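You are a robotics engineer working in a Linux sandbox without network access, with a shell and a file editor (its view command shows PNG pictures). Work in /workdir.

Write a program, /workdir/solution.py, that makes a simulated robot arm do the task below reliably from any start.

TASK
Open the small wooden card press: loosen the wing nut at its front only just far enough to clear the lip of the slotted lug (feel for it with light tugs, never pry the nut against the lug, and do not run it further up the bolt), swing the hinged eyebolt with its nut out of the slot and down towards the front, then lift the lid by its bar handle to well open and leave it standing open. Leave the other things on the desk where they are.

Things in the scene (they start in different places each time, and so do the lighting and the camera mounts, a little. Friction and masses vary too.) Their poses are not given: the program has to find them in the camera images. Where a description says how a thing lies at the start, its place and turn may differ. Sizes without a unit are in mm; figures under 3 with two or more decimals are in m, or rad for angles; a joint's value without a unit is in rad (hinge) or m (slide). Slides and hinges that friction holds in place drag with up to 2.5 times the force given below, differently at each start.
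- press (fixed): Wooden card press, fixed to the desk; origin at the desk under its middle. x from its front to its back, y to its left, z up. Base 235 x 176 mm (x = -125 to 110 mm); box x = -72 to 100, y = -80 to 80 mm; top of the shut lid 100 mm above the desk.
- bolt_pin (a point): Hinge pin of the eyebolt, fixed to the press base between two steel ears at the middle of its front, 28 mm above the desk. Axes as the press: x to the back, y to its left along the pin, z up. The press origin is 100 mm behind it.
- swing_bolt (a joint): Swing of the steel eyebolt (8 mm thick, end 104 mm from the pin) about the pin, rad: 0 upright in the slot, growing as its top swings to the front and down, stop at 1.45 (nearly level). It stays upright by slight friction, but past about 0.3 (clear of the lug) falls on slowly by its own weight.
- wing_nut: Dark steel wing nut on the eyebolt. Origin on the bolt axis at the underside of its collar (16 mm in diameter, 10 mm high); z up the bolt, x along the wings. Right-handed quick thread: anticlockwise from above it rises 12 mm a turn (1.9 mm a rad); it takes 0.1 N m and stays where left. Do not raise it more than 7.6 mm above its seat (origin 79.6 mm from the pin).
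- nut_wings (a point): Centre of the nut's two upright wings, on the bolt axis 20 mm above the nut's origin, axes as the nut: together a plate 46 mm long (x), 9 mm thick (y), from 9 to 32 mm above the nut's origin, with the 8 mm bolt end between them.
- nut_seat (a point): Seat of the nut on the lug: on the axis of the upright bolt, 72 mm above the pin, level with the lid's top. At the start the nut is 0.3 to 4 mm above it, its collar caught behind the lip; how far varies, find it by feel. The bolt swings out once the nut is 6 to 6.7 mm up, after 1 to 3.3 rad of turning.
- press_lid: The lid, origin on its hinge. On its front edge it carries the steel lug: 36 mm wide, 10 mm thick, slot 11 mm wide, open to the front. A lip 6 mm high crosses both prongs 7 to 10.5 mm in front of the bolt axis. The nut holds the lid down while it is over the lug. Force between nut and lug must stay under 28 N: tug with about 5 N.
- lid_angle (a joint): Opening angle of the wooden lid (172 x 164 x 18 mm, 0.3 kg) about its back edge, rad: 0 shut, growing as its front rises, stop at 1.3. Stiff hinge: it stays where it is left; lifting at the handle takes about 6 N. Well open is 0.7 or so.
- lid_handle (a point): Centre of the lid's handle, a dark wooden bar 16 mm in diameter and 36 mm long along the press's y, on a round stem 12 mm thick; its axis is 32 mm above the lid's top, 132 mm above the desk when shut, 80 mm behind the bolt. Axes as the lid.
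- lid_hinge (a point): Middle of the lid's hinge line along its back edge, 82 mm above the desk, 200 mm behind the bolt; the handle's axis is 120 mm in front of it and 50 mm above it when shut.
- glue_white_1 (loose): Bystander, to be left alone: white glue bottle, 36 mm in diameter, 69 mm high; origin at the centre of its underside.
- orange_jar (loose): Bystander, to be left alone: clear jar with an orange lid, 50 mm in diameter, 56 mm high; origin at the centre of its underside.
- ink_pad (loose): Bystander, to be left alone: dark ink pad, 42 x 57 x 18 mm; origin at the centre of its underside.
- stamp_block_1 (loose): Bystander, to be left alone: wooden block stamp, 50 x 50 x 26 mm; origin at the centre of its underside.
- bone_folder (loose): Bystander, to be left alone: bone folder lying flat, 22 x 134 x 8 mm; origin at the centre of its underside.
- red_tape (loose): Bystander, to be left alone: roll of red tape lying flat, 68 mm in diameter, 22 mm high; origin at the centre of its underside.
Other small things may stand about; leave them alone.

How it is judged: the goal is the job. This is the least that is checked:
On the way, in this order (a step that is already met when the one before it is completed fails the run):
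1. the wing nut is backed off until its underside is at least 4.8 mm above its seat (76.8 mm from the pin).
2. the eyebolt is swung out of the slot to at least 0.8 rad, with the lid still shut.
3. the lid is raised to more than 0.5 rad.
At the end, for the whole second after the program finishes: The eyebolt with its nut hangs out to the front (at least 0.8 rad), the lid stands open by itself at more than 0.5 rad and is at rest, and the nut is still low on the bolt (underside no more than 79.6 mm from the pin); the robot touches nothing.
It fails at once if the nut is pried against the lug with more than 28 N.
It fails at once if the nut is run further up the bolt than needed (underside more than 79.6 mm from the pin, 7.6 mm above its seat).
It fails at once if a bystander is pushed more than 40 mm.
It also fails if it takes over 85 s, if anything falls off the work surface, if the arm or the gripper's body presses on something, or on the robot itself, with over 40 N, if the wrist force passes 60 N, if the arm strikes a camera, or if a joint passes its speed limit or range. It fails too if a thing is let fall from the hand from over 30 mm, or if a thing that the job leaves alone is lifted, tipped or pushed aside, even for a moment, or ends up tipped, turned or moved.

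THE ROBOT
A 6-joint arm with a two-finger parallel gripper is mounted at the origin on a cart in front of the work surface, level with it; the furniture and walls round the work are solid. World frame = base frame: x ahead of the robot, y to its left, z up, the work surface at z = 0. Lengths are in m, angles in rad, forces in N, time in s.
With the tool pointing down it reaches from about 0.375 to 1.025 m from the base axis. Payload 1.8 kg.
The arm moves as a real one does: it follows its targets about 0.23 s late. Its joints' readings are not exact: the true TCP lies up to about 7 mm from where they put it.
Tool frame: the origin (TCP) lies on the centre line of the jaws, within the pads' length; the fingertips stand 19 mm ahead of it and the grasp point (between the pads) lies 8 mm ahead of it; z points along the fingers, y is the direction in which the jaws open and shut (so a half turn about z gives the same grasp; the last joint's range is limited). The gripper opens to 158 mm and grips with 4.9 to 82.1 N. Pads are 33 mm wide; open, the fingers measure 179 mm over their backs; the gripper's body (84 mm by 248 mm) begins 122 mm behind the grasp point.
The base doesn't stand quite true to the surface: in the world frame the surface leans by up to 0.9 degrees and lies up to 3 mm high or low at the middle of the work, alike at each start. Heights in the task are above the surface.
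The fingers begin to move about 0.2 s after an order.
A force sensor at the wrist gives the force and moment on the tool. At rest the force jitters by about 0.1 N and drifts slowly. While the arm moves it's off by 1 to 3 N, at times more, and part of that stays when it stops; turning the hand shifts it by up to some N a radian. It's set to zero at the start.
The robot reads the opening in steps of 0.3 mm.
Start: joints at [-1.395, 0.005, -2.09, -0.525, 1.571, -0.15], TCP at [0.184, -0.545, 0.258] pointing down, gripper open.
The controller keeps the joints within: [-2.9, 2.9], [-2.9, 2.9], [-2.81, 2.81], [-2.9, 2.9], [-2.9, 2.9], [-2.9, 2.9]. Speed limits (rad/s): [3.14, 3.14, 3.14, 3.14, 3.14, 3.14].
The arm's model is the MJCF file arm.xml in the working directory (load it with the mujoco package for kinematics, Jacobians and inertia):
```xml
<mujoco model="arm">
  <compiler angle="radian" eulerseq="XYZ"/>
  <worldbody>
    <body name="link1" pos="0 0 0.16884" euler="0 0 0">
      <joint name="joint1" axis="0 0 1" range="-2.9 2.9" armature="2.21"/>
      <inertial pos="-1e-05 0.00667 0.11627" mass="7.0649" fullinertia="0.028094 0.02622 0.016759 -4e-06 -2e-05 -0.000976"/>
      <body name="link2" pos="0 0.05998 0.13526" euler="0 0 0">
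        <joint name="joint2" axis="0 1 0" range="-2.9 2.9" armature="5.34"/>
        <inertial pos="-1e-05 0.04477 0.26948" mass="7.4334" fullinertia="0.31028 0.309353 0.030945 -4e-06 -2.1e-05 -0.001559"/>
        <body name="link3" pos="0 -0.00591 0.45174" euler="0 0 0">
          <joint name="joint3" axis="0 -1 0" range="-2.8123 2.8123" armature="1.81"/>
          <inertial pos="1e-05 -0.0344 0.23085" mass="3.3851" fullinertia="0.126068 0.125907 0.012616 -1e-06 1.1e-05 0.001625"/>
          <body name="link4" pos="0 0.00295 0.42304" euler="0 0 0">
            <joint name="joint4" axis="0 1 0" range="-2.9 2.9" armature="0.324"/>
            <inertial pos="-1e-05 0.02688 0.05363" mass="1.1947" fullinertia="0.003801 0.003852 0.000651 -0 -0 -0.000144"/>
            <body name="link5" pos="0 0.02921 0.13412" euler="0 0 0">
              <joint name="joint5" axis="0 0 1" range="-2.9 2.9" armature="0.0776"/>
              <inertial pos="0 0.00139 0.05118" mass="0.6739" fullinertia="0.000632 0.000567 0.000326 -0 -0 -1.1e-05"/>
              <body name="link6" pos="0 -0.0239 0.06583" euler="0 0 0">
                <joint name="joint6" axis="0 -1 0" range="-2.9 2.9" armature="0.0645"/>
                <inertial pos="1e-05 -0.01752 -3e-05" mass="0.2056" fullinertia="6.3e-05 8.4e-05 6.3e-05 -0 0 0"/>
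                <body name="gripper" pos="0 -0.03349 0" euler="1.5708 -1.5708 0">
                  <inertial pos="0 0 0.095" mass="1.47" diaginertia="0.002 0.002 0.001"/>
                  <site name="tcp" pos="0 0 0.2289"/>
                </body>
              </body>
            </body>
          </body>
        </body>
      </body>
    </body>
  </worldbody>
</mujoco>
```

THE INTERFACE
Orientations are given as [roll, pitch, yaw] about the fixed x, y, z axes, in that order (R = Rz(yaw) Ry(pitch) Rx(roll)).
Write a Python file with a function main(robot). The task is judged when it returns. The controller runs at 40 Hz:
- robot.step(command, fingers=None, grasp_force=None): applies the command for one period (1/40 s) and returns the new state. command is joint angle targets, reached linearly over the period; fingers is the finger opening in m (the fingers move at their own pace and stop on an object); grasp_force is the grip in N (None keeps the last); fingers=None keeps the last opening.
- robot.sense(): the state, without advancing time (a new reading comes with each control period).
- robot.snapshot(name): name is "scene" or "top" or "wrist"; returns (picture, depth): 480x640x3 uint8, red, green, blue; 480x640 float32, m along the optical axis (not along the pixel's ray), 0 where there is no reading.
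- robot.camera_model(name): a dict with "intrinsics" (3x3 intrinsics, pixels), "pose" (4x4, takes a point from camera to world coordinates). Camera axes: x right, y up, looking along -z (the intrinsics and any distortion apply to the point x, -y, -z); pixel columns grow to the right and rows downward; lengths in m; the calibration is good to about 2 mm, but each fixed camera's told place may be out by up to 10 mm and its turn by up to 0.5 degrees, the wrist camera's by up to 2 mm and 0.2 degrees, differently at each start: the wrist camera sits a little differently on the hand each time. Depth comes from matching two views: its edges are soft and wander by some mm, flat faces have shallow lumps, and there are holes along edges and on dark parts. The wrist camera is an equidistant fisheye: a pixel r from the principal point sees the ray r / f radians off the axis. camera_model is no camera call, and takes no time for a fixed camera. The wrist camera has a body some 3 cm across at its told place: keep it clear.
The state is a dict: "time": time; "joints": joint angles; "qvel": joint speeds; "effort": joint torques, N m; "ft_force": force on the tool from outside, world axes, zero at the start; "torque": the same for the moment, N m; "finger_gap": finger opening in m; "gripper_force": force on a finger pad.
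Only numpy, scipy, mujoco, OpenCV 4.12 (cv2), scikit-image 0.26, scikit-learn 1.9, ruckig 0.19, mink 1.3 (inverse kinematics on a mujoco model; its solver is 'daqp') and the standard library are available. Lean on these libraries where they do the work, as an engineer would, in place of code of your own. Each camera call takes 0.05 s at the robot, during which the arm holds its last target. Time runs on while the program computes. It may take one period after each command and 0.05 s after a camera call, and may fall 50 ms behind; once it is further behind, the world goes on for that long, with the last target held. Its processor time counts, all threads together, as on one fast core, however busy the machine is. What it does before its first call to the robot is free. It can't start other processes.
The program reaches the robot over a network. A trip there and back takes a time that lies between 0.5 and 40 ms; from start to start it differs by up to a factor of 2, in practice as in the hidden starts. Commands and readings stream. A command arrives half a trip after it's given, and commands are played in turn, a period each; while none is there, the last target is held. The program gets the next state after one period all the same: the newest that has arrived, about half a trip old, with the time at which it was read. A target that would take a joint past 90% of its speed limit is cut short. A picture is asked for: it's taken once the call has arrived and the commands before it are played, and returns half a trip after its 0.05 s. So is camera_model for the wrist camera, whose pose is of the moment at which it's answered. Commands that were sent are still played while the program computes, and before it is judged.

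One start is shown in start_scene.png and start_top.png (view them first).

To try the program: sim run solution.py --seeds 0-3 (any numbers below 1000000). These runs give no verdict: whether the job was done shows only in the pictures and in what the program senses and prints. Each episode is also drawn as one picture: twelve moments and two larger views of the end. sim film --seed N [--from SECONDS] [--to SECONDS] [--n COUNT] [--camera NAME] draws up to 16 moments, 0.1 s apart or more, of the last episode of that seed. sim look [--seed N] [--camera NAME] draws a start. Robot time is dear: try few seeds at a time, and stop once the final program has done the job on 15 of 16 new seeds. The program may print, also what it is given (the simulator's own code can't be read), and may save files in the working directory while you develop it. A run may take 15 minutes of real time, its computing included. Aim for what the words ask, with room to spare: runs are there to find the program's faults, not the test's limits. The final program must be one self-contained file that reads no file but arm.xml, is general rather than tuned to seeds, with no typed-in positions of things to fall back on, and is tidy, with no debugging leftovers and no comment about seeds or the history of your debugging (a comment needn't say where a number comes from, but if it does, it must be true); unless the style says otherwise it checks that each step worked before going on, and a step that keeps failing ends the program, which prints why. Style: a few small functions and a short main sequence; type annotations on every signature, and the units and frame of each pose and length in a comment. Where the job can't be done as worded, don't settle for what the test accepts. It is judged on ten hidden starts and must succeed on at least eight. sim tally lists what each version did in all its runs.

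View /workdir/start_scene.png

View /workdir/start_top.png

```bash
cd /workdir; ls -la; sim --help; sim run --help; sim look --help; sim film --help; nproc
```

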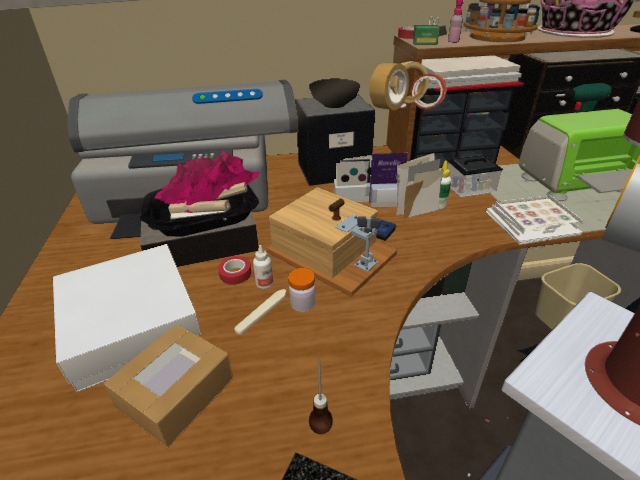

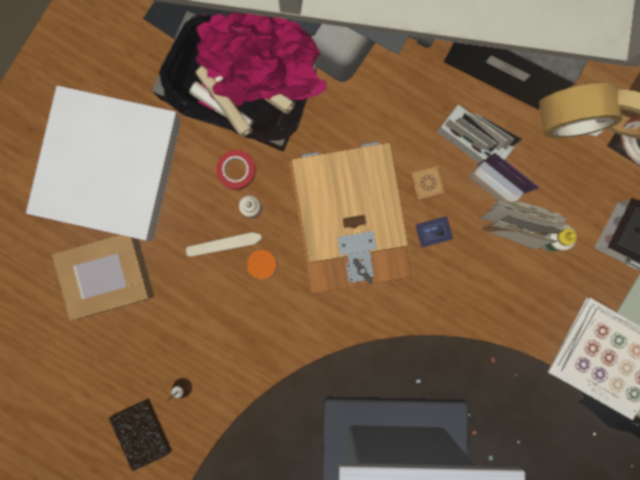

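```text
total 760
drwxr-xr-x  3 agent agent   4096 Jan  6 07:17 .
drwxr-xr-x 23 root  root    4096 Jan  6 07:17 ..
-rw-r--r--  1 agent agent   2087 Jan  1  1970 arm.xml
drwxr-xr-x  2 agent agent   4096 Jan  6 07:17 pics
-rw-r--r--  1 agent agent 432309 Jan  1  1970 start_scene.png
-rw-r--r--  1 agent agent 324895 Jan  1  1970 start_top.png
usage: sim [-h] {run,look,film,tally} ...

positional arguments:
  {run,look,film,tally}

options:
  -h, --help            show this help message and exit
usage: sim run [-h] [--seeds SEEDS] [--film] program

positional arguments:
  program

options:
  -h, --help     show this help message and exit
  --seeds SEEDS
  --film
usage: sim look [-h] [--seed SEED] [--camera CAMERA]

options:
  -h, --help       show this help message and exit
  --seed SEED
  --camera CAMERA
usage: sim film [-h] [--seed SEED] [--from START] [--to STOP] [--n N]
                [--camera CAMERA]

options:
  -h, --help       show this help message and exit
  --seed SEED
  --from START
  --to STOP
  --n N
  --camera CAMERA
4
```

```bash
cd /workdir; mkdir -p dev; cat > dev/grab.py <<'E'
import numpy as np, pickle, time
def main(robot):
    d={}
    for n in ("scene","top","wrist"):
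        d[n]=(robot.snapshot(n),robot.camera_model(n))
        print(n,d[n][1])
    d['s']=robot.sense(); print(d['s'])
    pickle.dump(d,open('dev/grab_%d.pkl'%(time.time()*1000),'wb'))
E
sim run dev/grab.py --seeds 0-3; ls dev pics; sim tally
```

```text
seed 0: ran (1.52 s)
  peaks (forces smoothed over 0.04 s; joint_speed as a share of its limit): {'wrist_N': 2.46, 'joint_speed': 0.01}
  printed:
    scene {'intrinsics': array([[419.78464514,   0.        , 321.65418859],
           [  0.        , 419.78464514, 235.65900951],
           [  0.        ,   0.        ,   1.        ]]), 'pose': array([[-0.65723885,  0.40256947, -0.63716161,  0.00361673],
           [-0.75302147, -0.38614319,  0.53277772,  0.63406223],
           [-0.03155557,  0.82995859,  0.55693176,  0.56404245],
           [ 0.        ,  0.        ,  0.        ,  1.        ]])}
    top {'intrinsics': array([[818.41298788,   0.        , 306.20543201],
           [  0.        , 818.41298788, 231.54445812],
           [  0.        ,   0.        ,   1.        ]]), 'pose': array([[-1.48834594e-04,  9.98027480e-01, -6.27784012e-02,
             4.86126220e-01],
           [-9.99995245e-01, -3.41916755e-04, -3.06488262e-03,
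             2.21760010e-01],
           [-3.08030206e-03,  6.27776465e-02,  9.98022785e-01,
             1.41808236e+00],
           [ 0.00000000e+00,  0.00000000e+00,  0.00000000e+00,
             1.00000000e+00]])}
    wrist {'intrinsics': array([[371.64829954,   0.        , 316.52208061],
           [  0.        , 371.64829954, 235.35165661],
           [  0.        ,   0.        ,   1.        ]]), 'pose': array([[-0.9474127 ,  0.31284172,  0.06737386,  0.21183732],
           [-0.31998971, -0.92349498, -0.21157411, -0.6053676 ],
           [-0.00396979, -0.22200694,  0.975037  ,  0.45526601],
           [ 0.        ,  0.        ,  0.        ,  1.        ]])}
    {'time': 0.2083, 'joints': array([-1.39546522,  0.01039845, -2.09993901, -0.5187045 ,  1.5708103 ,
           -0.15049511]), 'qvel': array([-8.00763251e-04,  1.42368631e-02, -2.75315715e-02,  2.13984307e-02,
            3.14701852e-05, -7.91611326e-05]), 'effort': array([-2.35289631e-01, -2.45385534e+01,  2.38363742e+01, -5.29374427e+00,
            5.96987810e-03,  3.21862404e-02]), 'ft_force': array([-0.80013983,  0.83256448, -0.58592944]), 'torque': array([ 0.03282457,  0.03249013, -0.00477391]), 'gripper_force': 0.0, 'finger_gap': 0.15794999999999998}
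seed 1: ran (1.54 s)
  peaks (forces smoothed over 0.04 s; joint_speed as a share of its limit): {'wrist_N': 2.46, 'joint_speed': 0.01}
  printed:
    scene {'intrinsics': array([[419.78464514,   0.        , 321.65418859],
           [  0.        , 419.78464514, 235.65900951],
           [  0.        ,   0.        ,   1.        ]]), 'pose': array([[-0.61724986,  0.42924016, -0.65935991,  0.0215253 ],
           [-0.78664025, -0.35175532,  0.5074104 ,  0.65361995],
           [-0.01413244,  0.83187804,  0.55477851,  0.56308177],
           [ 0.        ,  0.        ,  0.        ,  1.        ]])}
    top {'intrinsics': array([[818.41298788,   0.        , 306.20543201],
           [  0.        , 818.41298788, 231.54445812],
           [  0.        ,   0.        ,   1.        ]]), 'pose': array([[-1.91729035e-02,  9.99071833e-01, -3.85729592e-02,
             4.81006143e-01],
           [-9.99815595e-01, -1.92004696e-02, -3.44291387e-04,
             2.12611953e-01],
           [-1.08459076e-03,  3.85592451e-02,  9.99255727e-01,
             1.41034985e+00],
           [ 0.00000000e+00,  0.00000000e+00,  0.00000000e+00,
             1.00000000e+00]])}
    wrist {'intrinsics': array([[371.64829954,   0.        , 316.52208061],
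           [  0.        , 371.64829954, 235.35165661],
           [  0.        ,   0.        ,   1.        ]]), 'pose': array([[-0.9474121 ,  0.31279723,  0.0675885 ,  0.21181216],
           [-0.31998832, -0.92317656, -0.2129613 , -0.60519111],
           [-0.00421759, -0.22338964,  0.9747201 ,  0.45453135],
           [ 0.        ,  0.        ,  0.        ,  1.        ]])}
    {'time': 0.2333, 'joints': array([-1.39546064,  0.01073681, -2.10057315, -0.51823614,  1.57084156,
           -0.15049924]), 'qvel': array([ 0.00162665,  0.01197086, -0.02129657,  0.01493538,  0.0025025 ,
           -0.00120454]), 'effort': array([-1.51012663e-01, -2.45291753e+01,  2.38454785e+01, -5.26785004e+00,
           -1.35255772e-02,  6.75471724e-02]), 'ft_force': array([ 0.37848117,  0.56649305, -2.19760475]), 'torque': array([0.08335424, 0.03324047, 0.00067263]), 'gripper_force': 0.0, 'finger_gap': 0.15794999999999998}
seed 2: ran (1.51 s)
  peaks (forces smoothed over 0.04 s; joint_speed as a share of its limit): {'wrist_N': 2.46, 'joint_speed': 0.01}
  printed:
    scene {'intrinsics': array([[419.78464514,   0.        , 321.65418859],
           [  0.        , 419.78464514, 235.65900951],
           [  0.        ,   0.        ,   1.        ]]), 'pose': array([[-0.62987341,  0.43153969, -0.64578091, -0.00236046],
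           [-0.77664566, -0.35957446,  0.51723083,  0.63696563],
           [-0.0090007 ,  0.82733289,  0.56163982,  0.56864174],
           [ 0.        ,  0.        ,  0.        ,  1.        ]])}
    top {'intrinsics': array([[818.41298788,   0.        , 306.20543201],
           [  0.        , 818.41298788, 231.54445812],
           [  0.        ,   0.        ,   1.        ]]), 'pose': array([[-0.03000215,  0.99759835, -0.06242921,  0.47056495],
           [-0.99949959, -0.03056831, -0.00813326,  0.20303348],
           [-0.01002208,  0.06215395,  0.99801625,  1.44357935],
           [ 0.        ,  0.        ,  0.        ,  1.        ]])}
    wrist {'intrinsics': array([[371.64829954,   0.        , 316.52208061],
           [  0.        , 371.64829954, 235.35165661],
           [  0.        ,   0.        ,   1.        ]]), 'pose': array([[-0.94740912,  0.31287154,  0.06728562,  0.21185482],
           [-0.32000119, -0.92360279, -0.21108559, -0.60542701],
           [-0.00389749, -0.22151589,  0.97514897,  0.45552454],
           [ 0.        ,  0.        ,  0.        ,  1.        ]])}
    {'time': 0.2, 'joints': array([-1.39545338,  0.0102807 , -2.09972011, -0.51887502,  1.57081076,
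           -0.15049756]), 'qvel': array([-0.00075432,  0.01379307, -0.02605502,  0.02034136, -0.002022  ,
           -0.00049615]), 'effort': array([ -0.19995274, -24.49748892,  23.89204724,  -5.309843  ,
            -0.03116307,  -0.05779242]), 'ft_force': array([-0.59123348,  0.31917087, -0.7774139 ]), 'torque': array([0.01741223, 0.02652532, 0.00451167]), 'gripper_force': 0.0, 'finger_gap': 0.15794999999999998}
seed 3: ran (1.52 s)
  peaks (forces smoothed over 0.04 s; joint_speed as a share of its limit): {'wrist_N': 2.46, 'joint_speed': 0.01}
  printed:
    scene {'intrinsics': array([[419.78464514,   0.        , 321.65418859],
           [  0.        , 419.78464514, 235.65900951],
           [  0.        ,   0.        ,   1.        ]]), 'pose': array([[-0.6089811 ,  0.44706611, -0.65518998,  0.00846359],
           [-0.79307595, -0.32951556,  0.51229877,  0.64952558],
           [ 0.01313612,  0.83159569,  0.55522613,  0.57332009],
           [ 0.        ,  0.        ,  0.        ,  1.        ]])}
    top {'intrinsics': array([[818.41298788,   0.        , 306.20543201],
           [  0.        , 818.41298788, 231.54445812],
           [  0.        ,   0.        ,   1.        ]]), 'pose': array([[-0.01234493,  0.99884959, -0.0463367 ,  0.48538862],
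           [-0.99991085, -0.0125673 , -0.00451077,  0.20288127],
           [-0.00508791,  0.04627689,  0.99891569,  1.43774944],
           [ 0.        ,  0.        ,  0.        ,  1.        ]])}
    wrist {'intrinsics': array([[371.64829954,   0.        , 316.52208061],
           [  0.        , 371.64829954, 235.35165661],
           [  0.        ,   0.        ,   1.        ]]), 'pose': array([[-0.9474127 ,  0.31284172,  0.06737386,  0.21183751],
           [-0.31998971, -0.92349498, -0.21157411, -0.60536784],
           [-0.00396979, -0.22200694,  0.975037  ,  0.45526565],
           [ 0.        ,  0.        ,  0.        ,  1.        ]])}
    {'time': 0.2083, 'joints': array([-1.39546246,  0.01040111, -2.09994133, -0.51870679,  1.57080889,
           -0.15049741]), 'qvel': array([-0.00210005,  0.01570768, -0.02594717,  0.02033966, -0.00074927,
           -0.00028577]), 'effort': array([-2.13946917e-01, -2.45734626e+01,  2.38295716e+01, -5.28612214e+00,
           -1.02719093e-02, -3.36338111e-02]), 'ft_force': array([-0.55920346,  0.60887902, -0.30464665]), 'torque': array([ 0.03612218,  0.03317249, -0.00591481]), 'gripper_force': 0.0, 'finger_gap': 0.15794999999999998}
4 run
dev:
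grab.py
grab_1799219888468.pkl
grab_1799219888660.pkl
grab_1799219888769.pkl
grab_1799219888818.pkl

pics:
version 1, dev/grab.py: 4 runs, on seeds 0-3; peak wrist force 2 N, highest fall 0 mm, largest shift of a thing to be left alone 0 mm
The program as it stands hasn't run.
```

```bash
cd /workdir; cat > dev/v1.py <<'E'
import numpy as np, pickle, glob, cv2
rows=[];rows2=[]
for f in sorted(glob.glob('dev/grab_*.pkl')):
    d=pickle.load(open(f,'rb'))
    (im,dp),cm=d['top']
    K=cm['intrinsics'];T=cm['pose']
    v,u=np.mgrid[:480,:640]
    P=np.stack([(u-K[0,2])/K[0,0]*dp,-(v-K[1,2])/K[1,1]*dp,-dp],-1)@T[:3,:3].T+T[:3,3]
    z=P[...,2].copy(); z[dp==0]=-1
    h=cv2.applyColorMap(np.clip((z+0.02)/0.17*255,0,255).astype(np.uint8),cv2.COLORMAP_TURBO)
    rows.append(np.hstack([im[...,::-1],h]))
    print(P[240,350])
cv2.imwrite('dev/a.png',np.vstack(rows))
(im,dp),cm=d['wrist']
cv2.imwrite('dev/b.png',np.hstack([im[...,::-1],cv2.applyColorMap(np.clip(dp/1*255,0,255).astype(np.uint8),cv2.COLORMAP_TURBO)]))
E
python3 dev/v1.py
```

View /workdir/dev/a.png

View /workdir/dev/b.png

```text
[0.53814078 0.14278978 0.10696969]
[0.51681778 0.14294973 0.09533051]
[0.55521938 0.15532246 0.10253097]
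[0.53257787 0.13766079 0.10352017]
```

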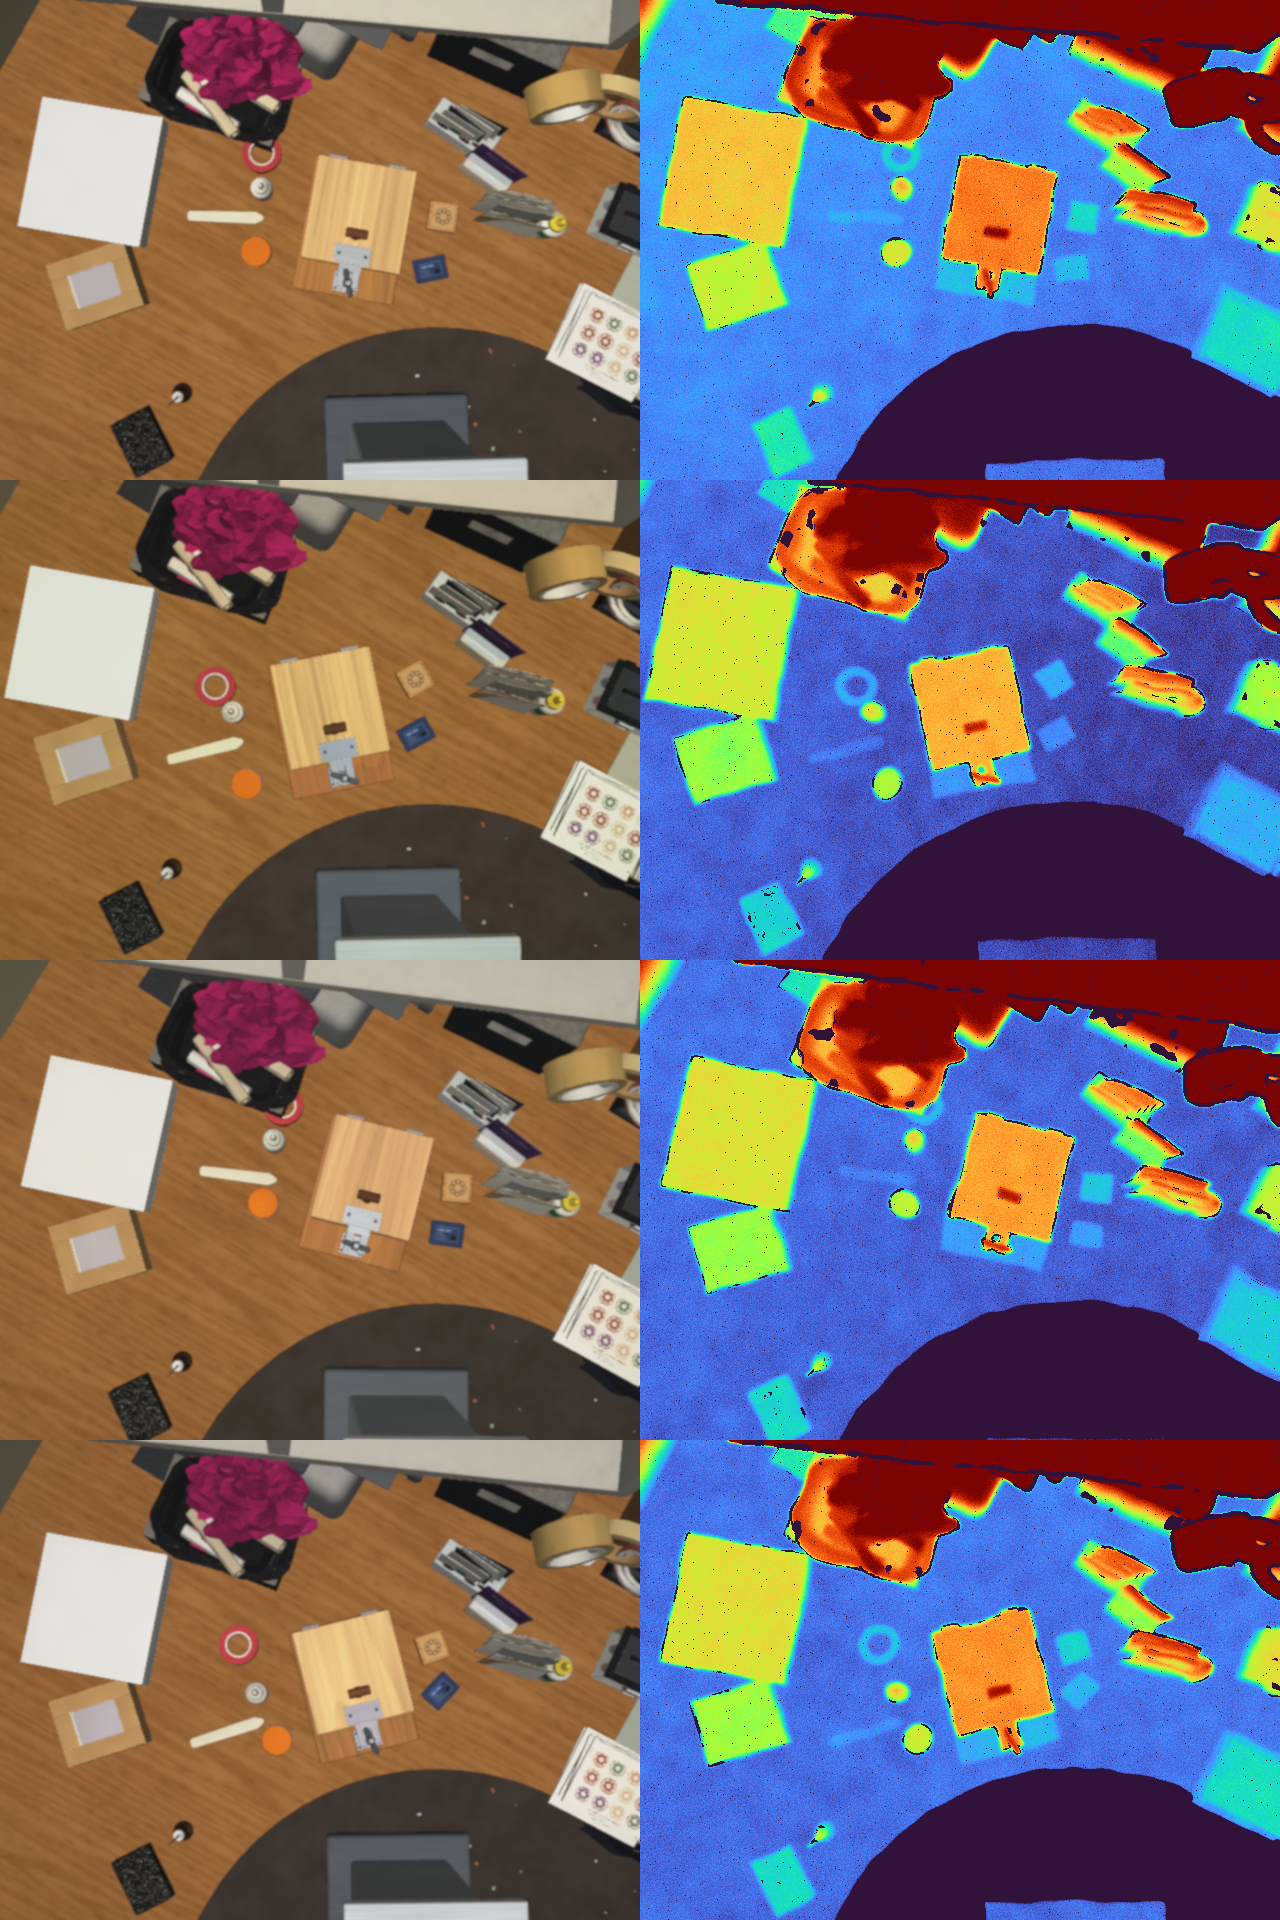

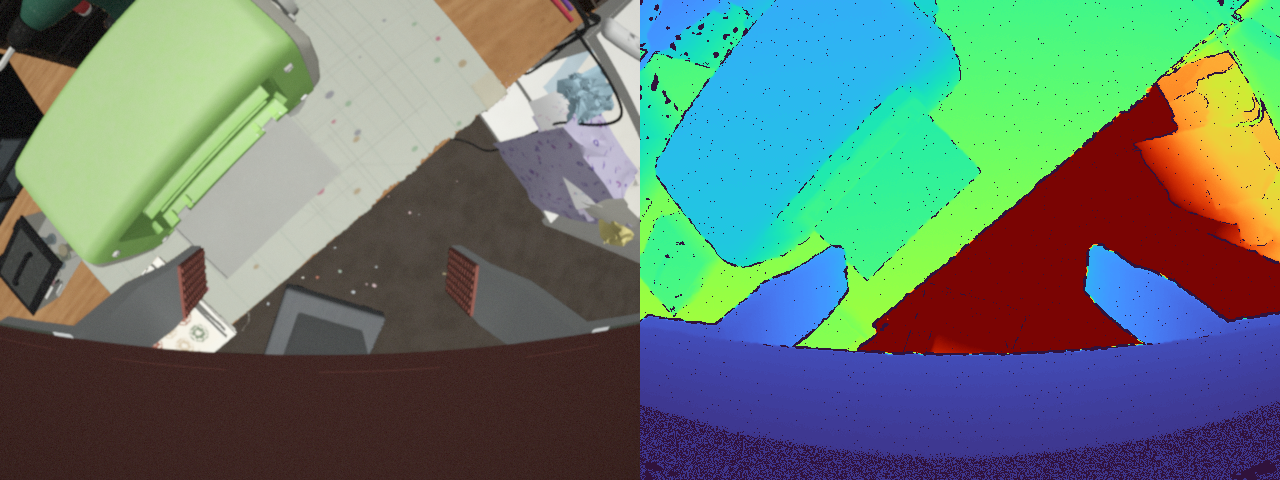

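```bash
cd /workdir; cat > dev/v2.py <<'E'
import numpy as np, pickle, glob, cv2, mujoco
from scipy.spatial.transform import Rotation as Rot
from scipy.optimize import least_squares
d=pickle.load(open(sorted(glob.glob('dev/grab_*.pkl'))[0],'rb'))
H=np.full((700,500),-1.0)
for n in('top','scene'):
    (im,dp),cm=d[n];K=cm['intrinsics'];T=cm['pose']
    v,u=np.mgrid[:480,:640]
    P=(np.stack([(u-K[0,2])/K[0,0]*dp,-(v-K[1,2])/K[1,1]*dp,-dp],-1)@T[:3,:3].T+T[:3,3])[dp>0]
    i=((0.7-P[:,1])/0.002).astype(int);j=((1.1-P[:,0])/0.002).astype(int)
    ok=(i>=0)&(i<700)&(j>=0)&(j<500)
    np.maximum.at(H,(i[ok],j[ok]),P[ok,2])
H=cv2.dilate(H,np.ones((2,2))).T
im=cv2.applyColorMap(np.clip(H/0.5*255,0,255).astype(np.uint8),cv2.COLORMAP_TURBO)
im=cv2.resize(im,None,fx=2,fy=2)
for x in np.arange(.2,1.1,.1):
  for y in np.arange(-.6,.7,.1):
    j=int((1.1-x)/.002);i=int((.7-y)/.002)
    cv2.putText(im,'%.2f'%H[max(j-12,0):j+12,max(i-12,0):i+12].max(),(2*i-15,2*j),0,.45,(255,255,255))
    if abs(y-.6)<.01: cv2.putText(im,'x%.1f'%x,(0,2*j),0,.5,(255,255,255))
    if abs(x-.2)<.01: cv2.putText(im,'y%.1f'%y,(2*i-15,990),0,.5,(255,255,255))
cv2.imwrite('dev/a.png',im)
m=mujoco.MjModel.from_xml_path('arm.xml');D=mujoco.MjData(m)
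def fk(q):
    D.qpos[:]=q;mujoco.mj_kinematics(m,D);T=np.eye(4);T[:3,:3]=D.site_xmat[0].reshape(3,3);T[:3,3]=D.site_xpos[0];return T
T=fk(d['s']['joints']);np.set_printoptions(precision=4,suppress=True);print(T);print(np.linalg.inv(T)@d['wrist'][1]['pose'])
for pin in([.465,.15],[.44,.13]):
 q=np.array([0.2,-.2,-2.3,-.5,1.57,0])
 for a in np.arange(0,.6,.1):
    R=Rot.from_euler('y',-a).as_matrix();p=np.array([*pin,.028])+R@[0,0,.113];Rt=R@np.diag([-1,1,-1])
    q=least_squares(lambda q:np.r_[fk(q)[:3,3]-p,Rot.from_matrix(fk(q)[:3,:3]@Rt.T).as_rotvec()],q).x
    print(a,q,D.xpos[4])
E
python3 dev/v2.py
```

View /workdir/dev/a.png

```text
[[ 0.3201 -0.9474 -0.0035  0.1829]
 [-0.9472 -0.3201  0.02   -0.5381]
 [-0.0201 -0.0031 -0.9998  0.2483]
 [ 0.      0.      0.      1.    ]]
[[-0.0001  0.9794  0.2019  0.0689]
 [ 1.     -0.0001  0.0008 -0.0065]
 [ 0.0008  0.2019 -0.9794 -0.2086]
 [ 0.      0.      0.      1.    ]]
0.0 [ 0.1346  0.0315 -2.4278 -0.8885  1.5708 -3.007 ] [0.2708 0.0942 0.4273]
0.1 [ 0.1467  0.0139 -2.5323 -1.0744  1.5562 -2.9956] [0.2326 0.092  0.4055]
0.2 [ 0.161   0.0307 -2.6324 -1.2898  1.5389 -2.9837] [0.1968 0.0897 0.3801]
0.30000000000000004 [ 0.1779  0.1018 -2.7253 -1.5518  1.5185 -2.9715] [0.1639 0.0874 0.3512]
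0.4 [ 0.1979  0.2576 -2.8055 -1.8853  1.4942 -2.959 ] [0.1341 0.0851 0.3192]
0.5 [ 0.2215  0.5276 -2.8625 -2.3089  1.4653 -2.9465] [0.1078 0.0827 0.2844]
0.0 [ 0.0982 -0.0358 -2.4948 -0.8882  1.5708 -3.0434] [0.2439 0.0813 0.4273]
0.1 [ 0.1077 -0.0559 -2.5998 -1.0725  1.5601 -3.0344] [0.2055 0.0796 0.4054]
0.2 [ 0.1191 -0.0377 -2.7014 -1.2915  1.5472 -3.0249] [0.1695 0.0777 0.3799]
0.30000000000000004 [ 0.1328  0.0472 -2.7972 -1.5711  1.5317 -3.0147] [0.1364 0.0757 0.3508]
0.4 [ 0.1493  0.2512 -2.8811 -1.9575  1.5128 -3.0039] [0.1064 0.0737 0.3186]
0.5 [ 0.1694  0.6348 -2.9385 -2.4964  1.4899 -2.9926] [0.08   0.0715 0.2836]
```

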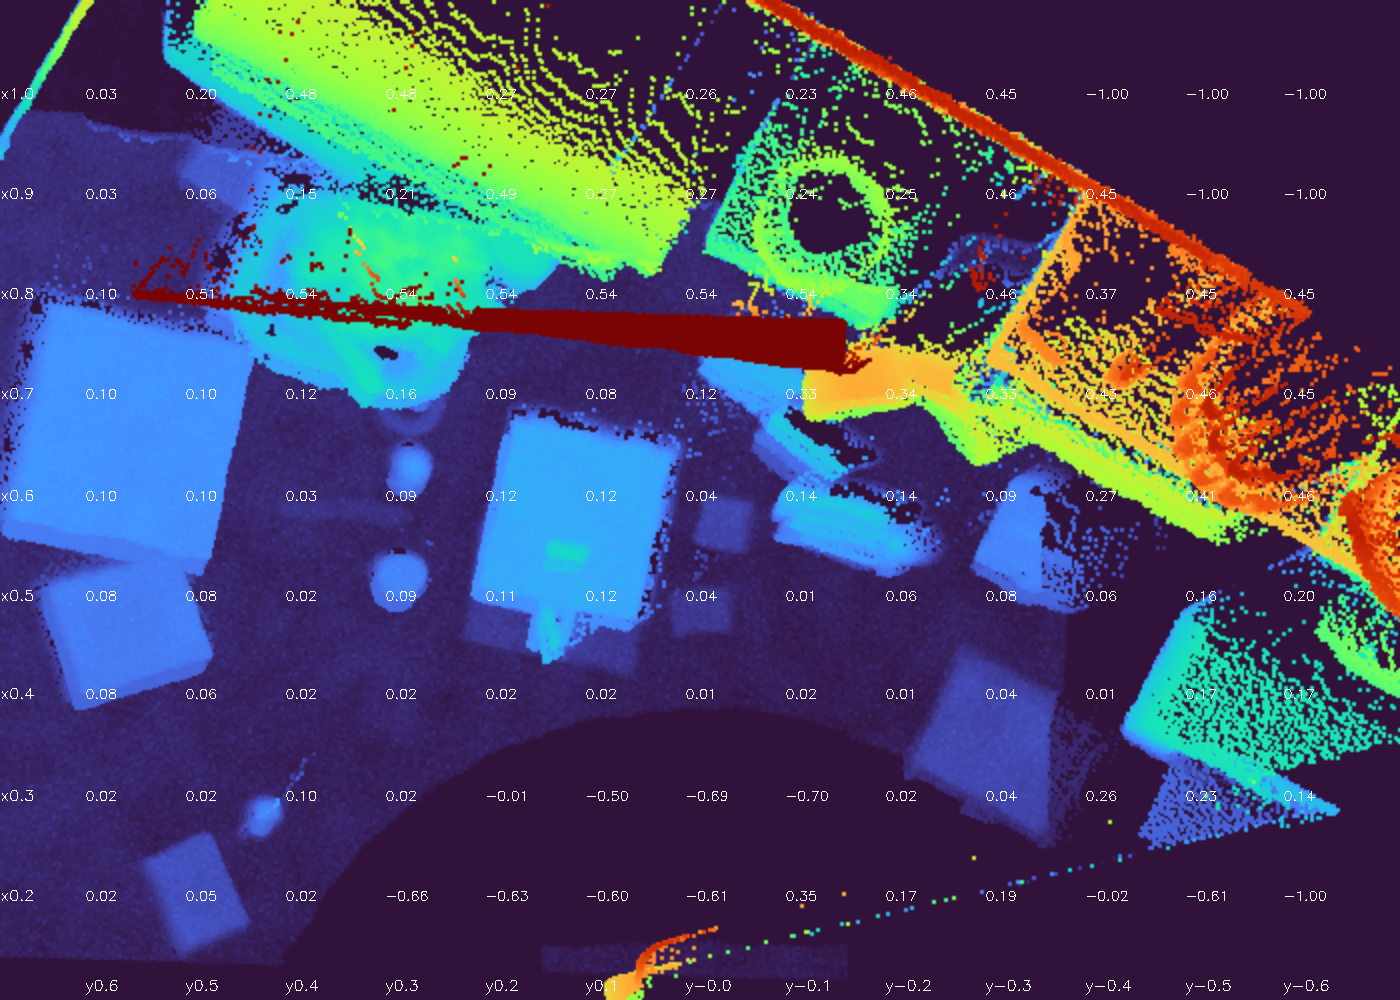

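```bash
cd /workdir; cat > dev/base.py <<'E'
from __future__ import annotations

from typing import Any

import cv2
import mink
import mujoco
import numpy as np
from ruckig import InputParameter, Ruckig, Trajectory
from scipy.optimize import least_squares
from scipy.spatial.transform import Rotation

Array = np.ndarray
DT = 1 / 40
DOWN = np.diag([1.0, -1.0, -1.0, 1.0])

class Failure(Exception):
    pass

def pose(x=0.0, y=0.0, z=0.0, pitch=0.0, yaw=0.0):
    T = np.eye(4)
    T[:3, :3] = Rotation.from_euler("xyz", [0, pitch, yaw]).as_matrix()
    T[:3, 3] = x, y, z
    return T

class Arm:
    def __init__(self, robot):
        self.robot = robot
        self.config = mink.Configuration(mujoco.MjModel.from_xml_path("arm.xml"))
        self.task = mink.FrameTask("tcp", "site", position_cost=1.0, orientation_cost=0.3)
        self.state = robot.sense()
        self.q = np.array(self.state["joints"])
        self.log=[]; self.tag=''
    def fk(self, q):
        self.config.update(q)
        return self.config.get_transform_frame_to_world("tcp", "site").as_matrix()
    def ik(self, T, seed):
        self.config.update(seed)
        self.task.set_target(mink.SE3.from_matrix(T))
        for _ in range(40):
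            if np.abs(self.task.compute_error(self.config)).max() < 1e-5:
                return self.config.q.copy()
            self.config.integrate_inplace(mink.solve_ik(self.config, [self.task], 1.0, "daqp", damping=1e-6), 1.0)
        raise Failure("pose out of reach")
    def step(self, q, **k):
        self.q=q
        self.state=self.robot.step(q, **k)
        self.log.append((self.tag,q.copy(),self.state))
    def hold(self, s, **k):
        for _ in range(round(s/DT)): self.step(self.q, **k)
    def move_joints(self, goal, speed=1.2, **k):
        inp, traj = InputParameter(6), Trajectory(6)
        inp.current_position, inp.target_position = list(self.q), list(goal)
        inp.max_velocity, inp.max_acceleration, inp.max_jerk = [speed]*5+[2.0], [2.0]*5+[5.0], [10.0]*5+[30.0]
        Ruckig(6).calculate(inp, traj)
        for t in np.arange(DT, traj.duration + DT, DT):
            self.step(np.array(traj.at_time(min(t, traj.duration))[0]), **k)

def cloud(depth, cam, fisheye):
    K, T = cam["intrinsics"], cam["pose"]
    v, u = np.mgrid[:depth.shape[0], :depth.shape[1]]
    x, y = (u - K[0, 2]) / K[0, 0], (v - K[1, 2]) / K[1, 1]
    if fisheye:
        r = np.hypot(x, y) + 1e-9
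        x, y = x * np.tan(r) / r, y * np.tan(r) / r
    return (np.stack([x, -y, -np.ones_like(x)], -1) * depth[..., None]) @ T[:3, :3].T + T[:3, 3]

def press_height(x, y):
    h = np.zeros_like(x)
    for x0, x1, half, top in ((-.125, .110, .088, .012), (-.072, .100, .082, .100), (-.114, -.072, .018, .100), (-.028, -.012, .018, .138)):
        h[(x > x0) & (x < x1) & (np.abs(y) < half)] = top
    return h

def find_press(robot):
    _, depth = robot.snapshot("top")
    return find_press2(depth, robot.camera_model("top"))
def find_press2(depth, cam):
    P = cloud(depth, cam, False)[depth > 0]
    cell, corner, n = 0.004, np.array([0.2, -0.5]), 250
    ij = np.round((P[:, :2] - corner) / cell).astype(int)
    ok = ((ij >= 0) & (ij < n)).all(1)
    idx = ij[ok] @ [n, 1]
    H = (np.bincount(idx, P[ok, 2].clip(0, .15), n*n) / np.bincount(idx, None, n*n).clip(1)).reshape(n, n).astype(np.float32)
    gx, gy = np.mgrid[-38:39, -38:39] * cell
    best = []
    for yaw in np.radians(np.arange(-90, 91, 3)):
        x, y = gx*np.cos(yaw)+gy*np.sin(yaw), gy*np.cos(yaw)-gx*np.sin(yaw)
        mask = ((x > -.135) & (x < .115) & (np.abs(y) < .1)).astype(np.float32)
        cost = cv2.matchTemplate(H, press_height(x, y).astype(np.float32), cv2.TM_SQDIFF, mask=mask) / mask.sum()
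        i, j = np.unravel_index(cost.argmin(), cost.shape)
        best.append((cost[i, j], *(corner + (np.array([i, j]) + 38) * cell), yaw))
    c, x, y, yaw = min(best)
    print('coarse', np.sqrt(c), x, y, yaw)
    return pose(x, y, yaw=yaw)
E
cat > dev/t.py <<'E'
exec(open('dev/base.py').read())
import glob,pickle,time
for f in sorted(glob.glob('dev/grab_*.pkl')):
    d=pickle.load(open(f,'rb'));t=time.process_time();find_press2(d['top'][0][1],d['top'][1]);print(time.process_time()-t)
E
python3 dev/t.py
(cat dev/base.py; cat <<'E'
import pickle,time
def main(robot):
    arm=Arm(robot)
    press=find_press(robot)
    q=arm.ik(press@pose(-.1,0,.26)@DOWN,np.array([.1,0,-2.2,-.6,1.57,0]))
    arm.move_joints(q,fingers=0.04)
    out=[]
    for z,yaw in((.22,0),(.17,0),(.17,1.57),(.17,-1.57)):
        T=press@pose(-.1,0,z,yaw=yaw)@DOWN
        arm.move_joints(arm.ik(T,np.r_[arm.q[:5],q[5]-yaw]))
        arm.hold(1.0)
        out.append((robot.snapshot('wrist'),robot.camera_model('wrist'),arm.fk(arm.state['joints']),T))
    arm.hold(1.5,fingers=0.0)
    out.append((robot.snapshot('wrist'),robot.camera_model('wrist'),arm.fk(arm.state['joints']),T))
    pickle.dump((press,out,arm.log),open('dev/w_%d.pkl'%(press[0,3]*1000+1e6*round(press[1,3]*1000)),'wb'))
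E
) > dev/p1.py; sim run dev/p1.py --seeds 0-2; ls dev pics
```

```text
coarse 0.018981526 0.5680000000000001 0.128 -0.20943951023931956
0.26296665899999994
coarse 0.015827656 0.524 0.17200000000000004 0.20943951023931956
0.2517654169999999
coarse 0.018094508 0.5840000000000001 0.12 -0.2617993877991494
0.2635163010000001
coarse 0.020134544 0.532 0.128 0.20943951023931956
0.24989066599999998
seed 0: ran (14.72 s, 0.25 s of it while the program computed)
  peaks (forces smoothed over 0.04 s; joint_speed as a share of its limit): {'wrist_N': 2.57, 'joint_speed': 0.64}
  printed:
    coarse 0.0181619 0.5800000000000001 0.124 -0.2617993877991494
seed 1: ran (14.84 s, 0.24 s of it while the program computed)
  peaks (forces smoothed over 0.04 s; joint_speed as a share of its limit): {'wrist_N': 2.56, 'joint_speed': 0.64}
  printed:
    coarse 0.015537984 0.524 0.17200000000000004 0.15707963267948966
seed 2: ran (14.65 s, 0.22 s of it while the program computed)
  peaks (forces smoothed over 0.04 s; joint_speed as a share of its limit): {'wrist_N': 2.57, 'joint_speed': 0.64}
  printed:
    coarse 0.01998567 0.5680000000000001 0.128 -0.20943951023931956
seed 0 drawn, picture: /workdir/pics/film_7_0.png
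seed 1 drawn, picture: /workdir/pics/film_7_1.png
seed 2 drawn, picture: /workdir/pics/film_7_2.png
3 run
dev:
a.png
b.png
base.py
grab.py
grab_1799219888468.pkl
grab_1799219888660.pkl
grab_1799219888769.pkl
grab_1799219888818.pkl
p1.py
t.py
v1.py
v2.py
w_124000580.pkl
w_128000568.pkl
w_172000524.pkl

pics:
film_7_0.png
film_7_1.png
film_7_2.png
```

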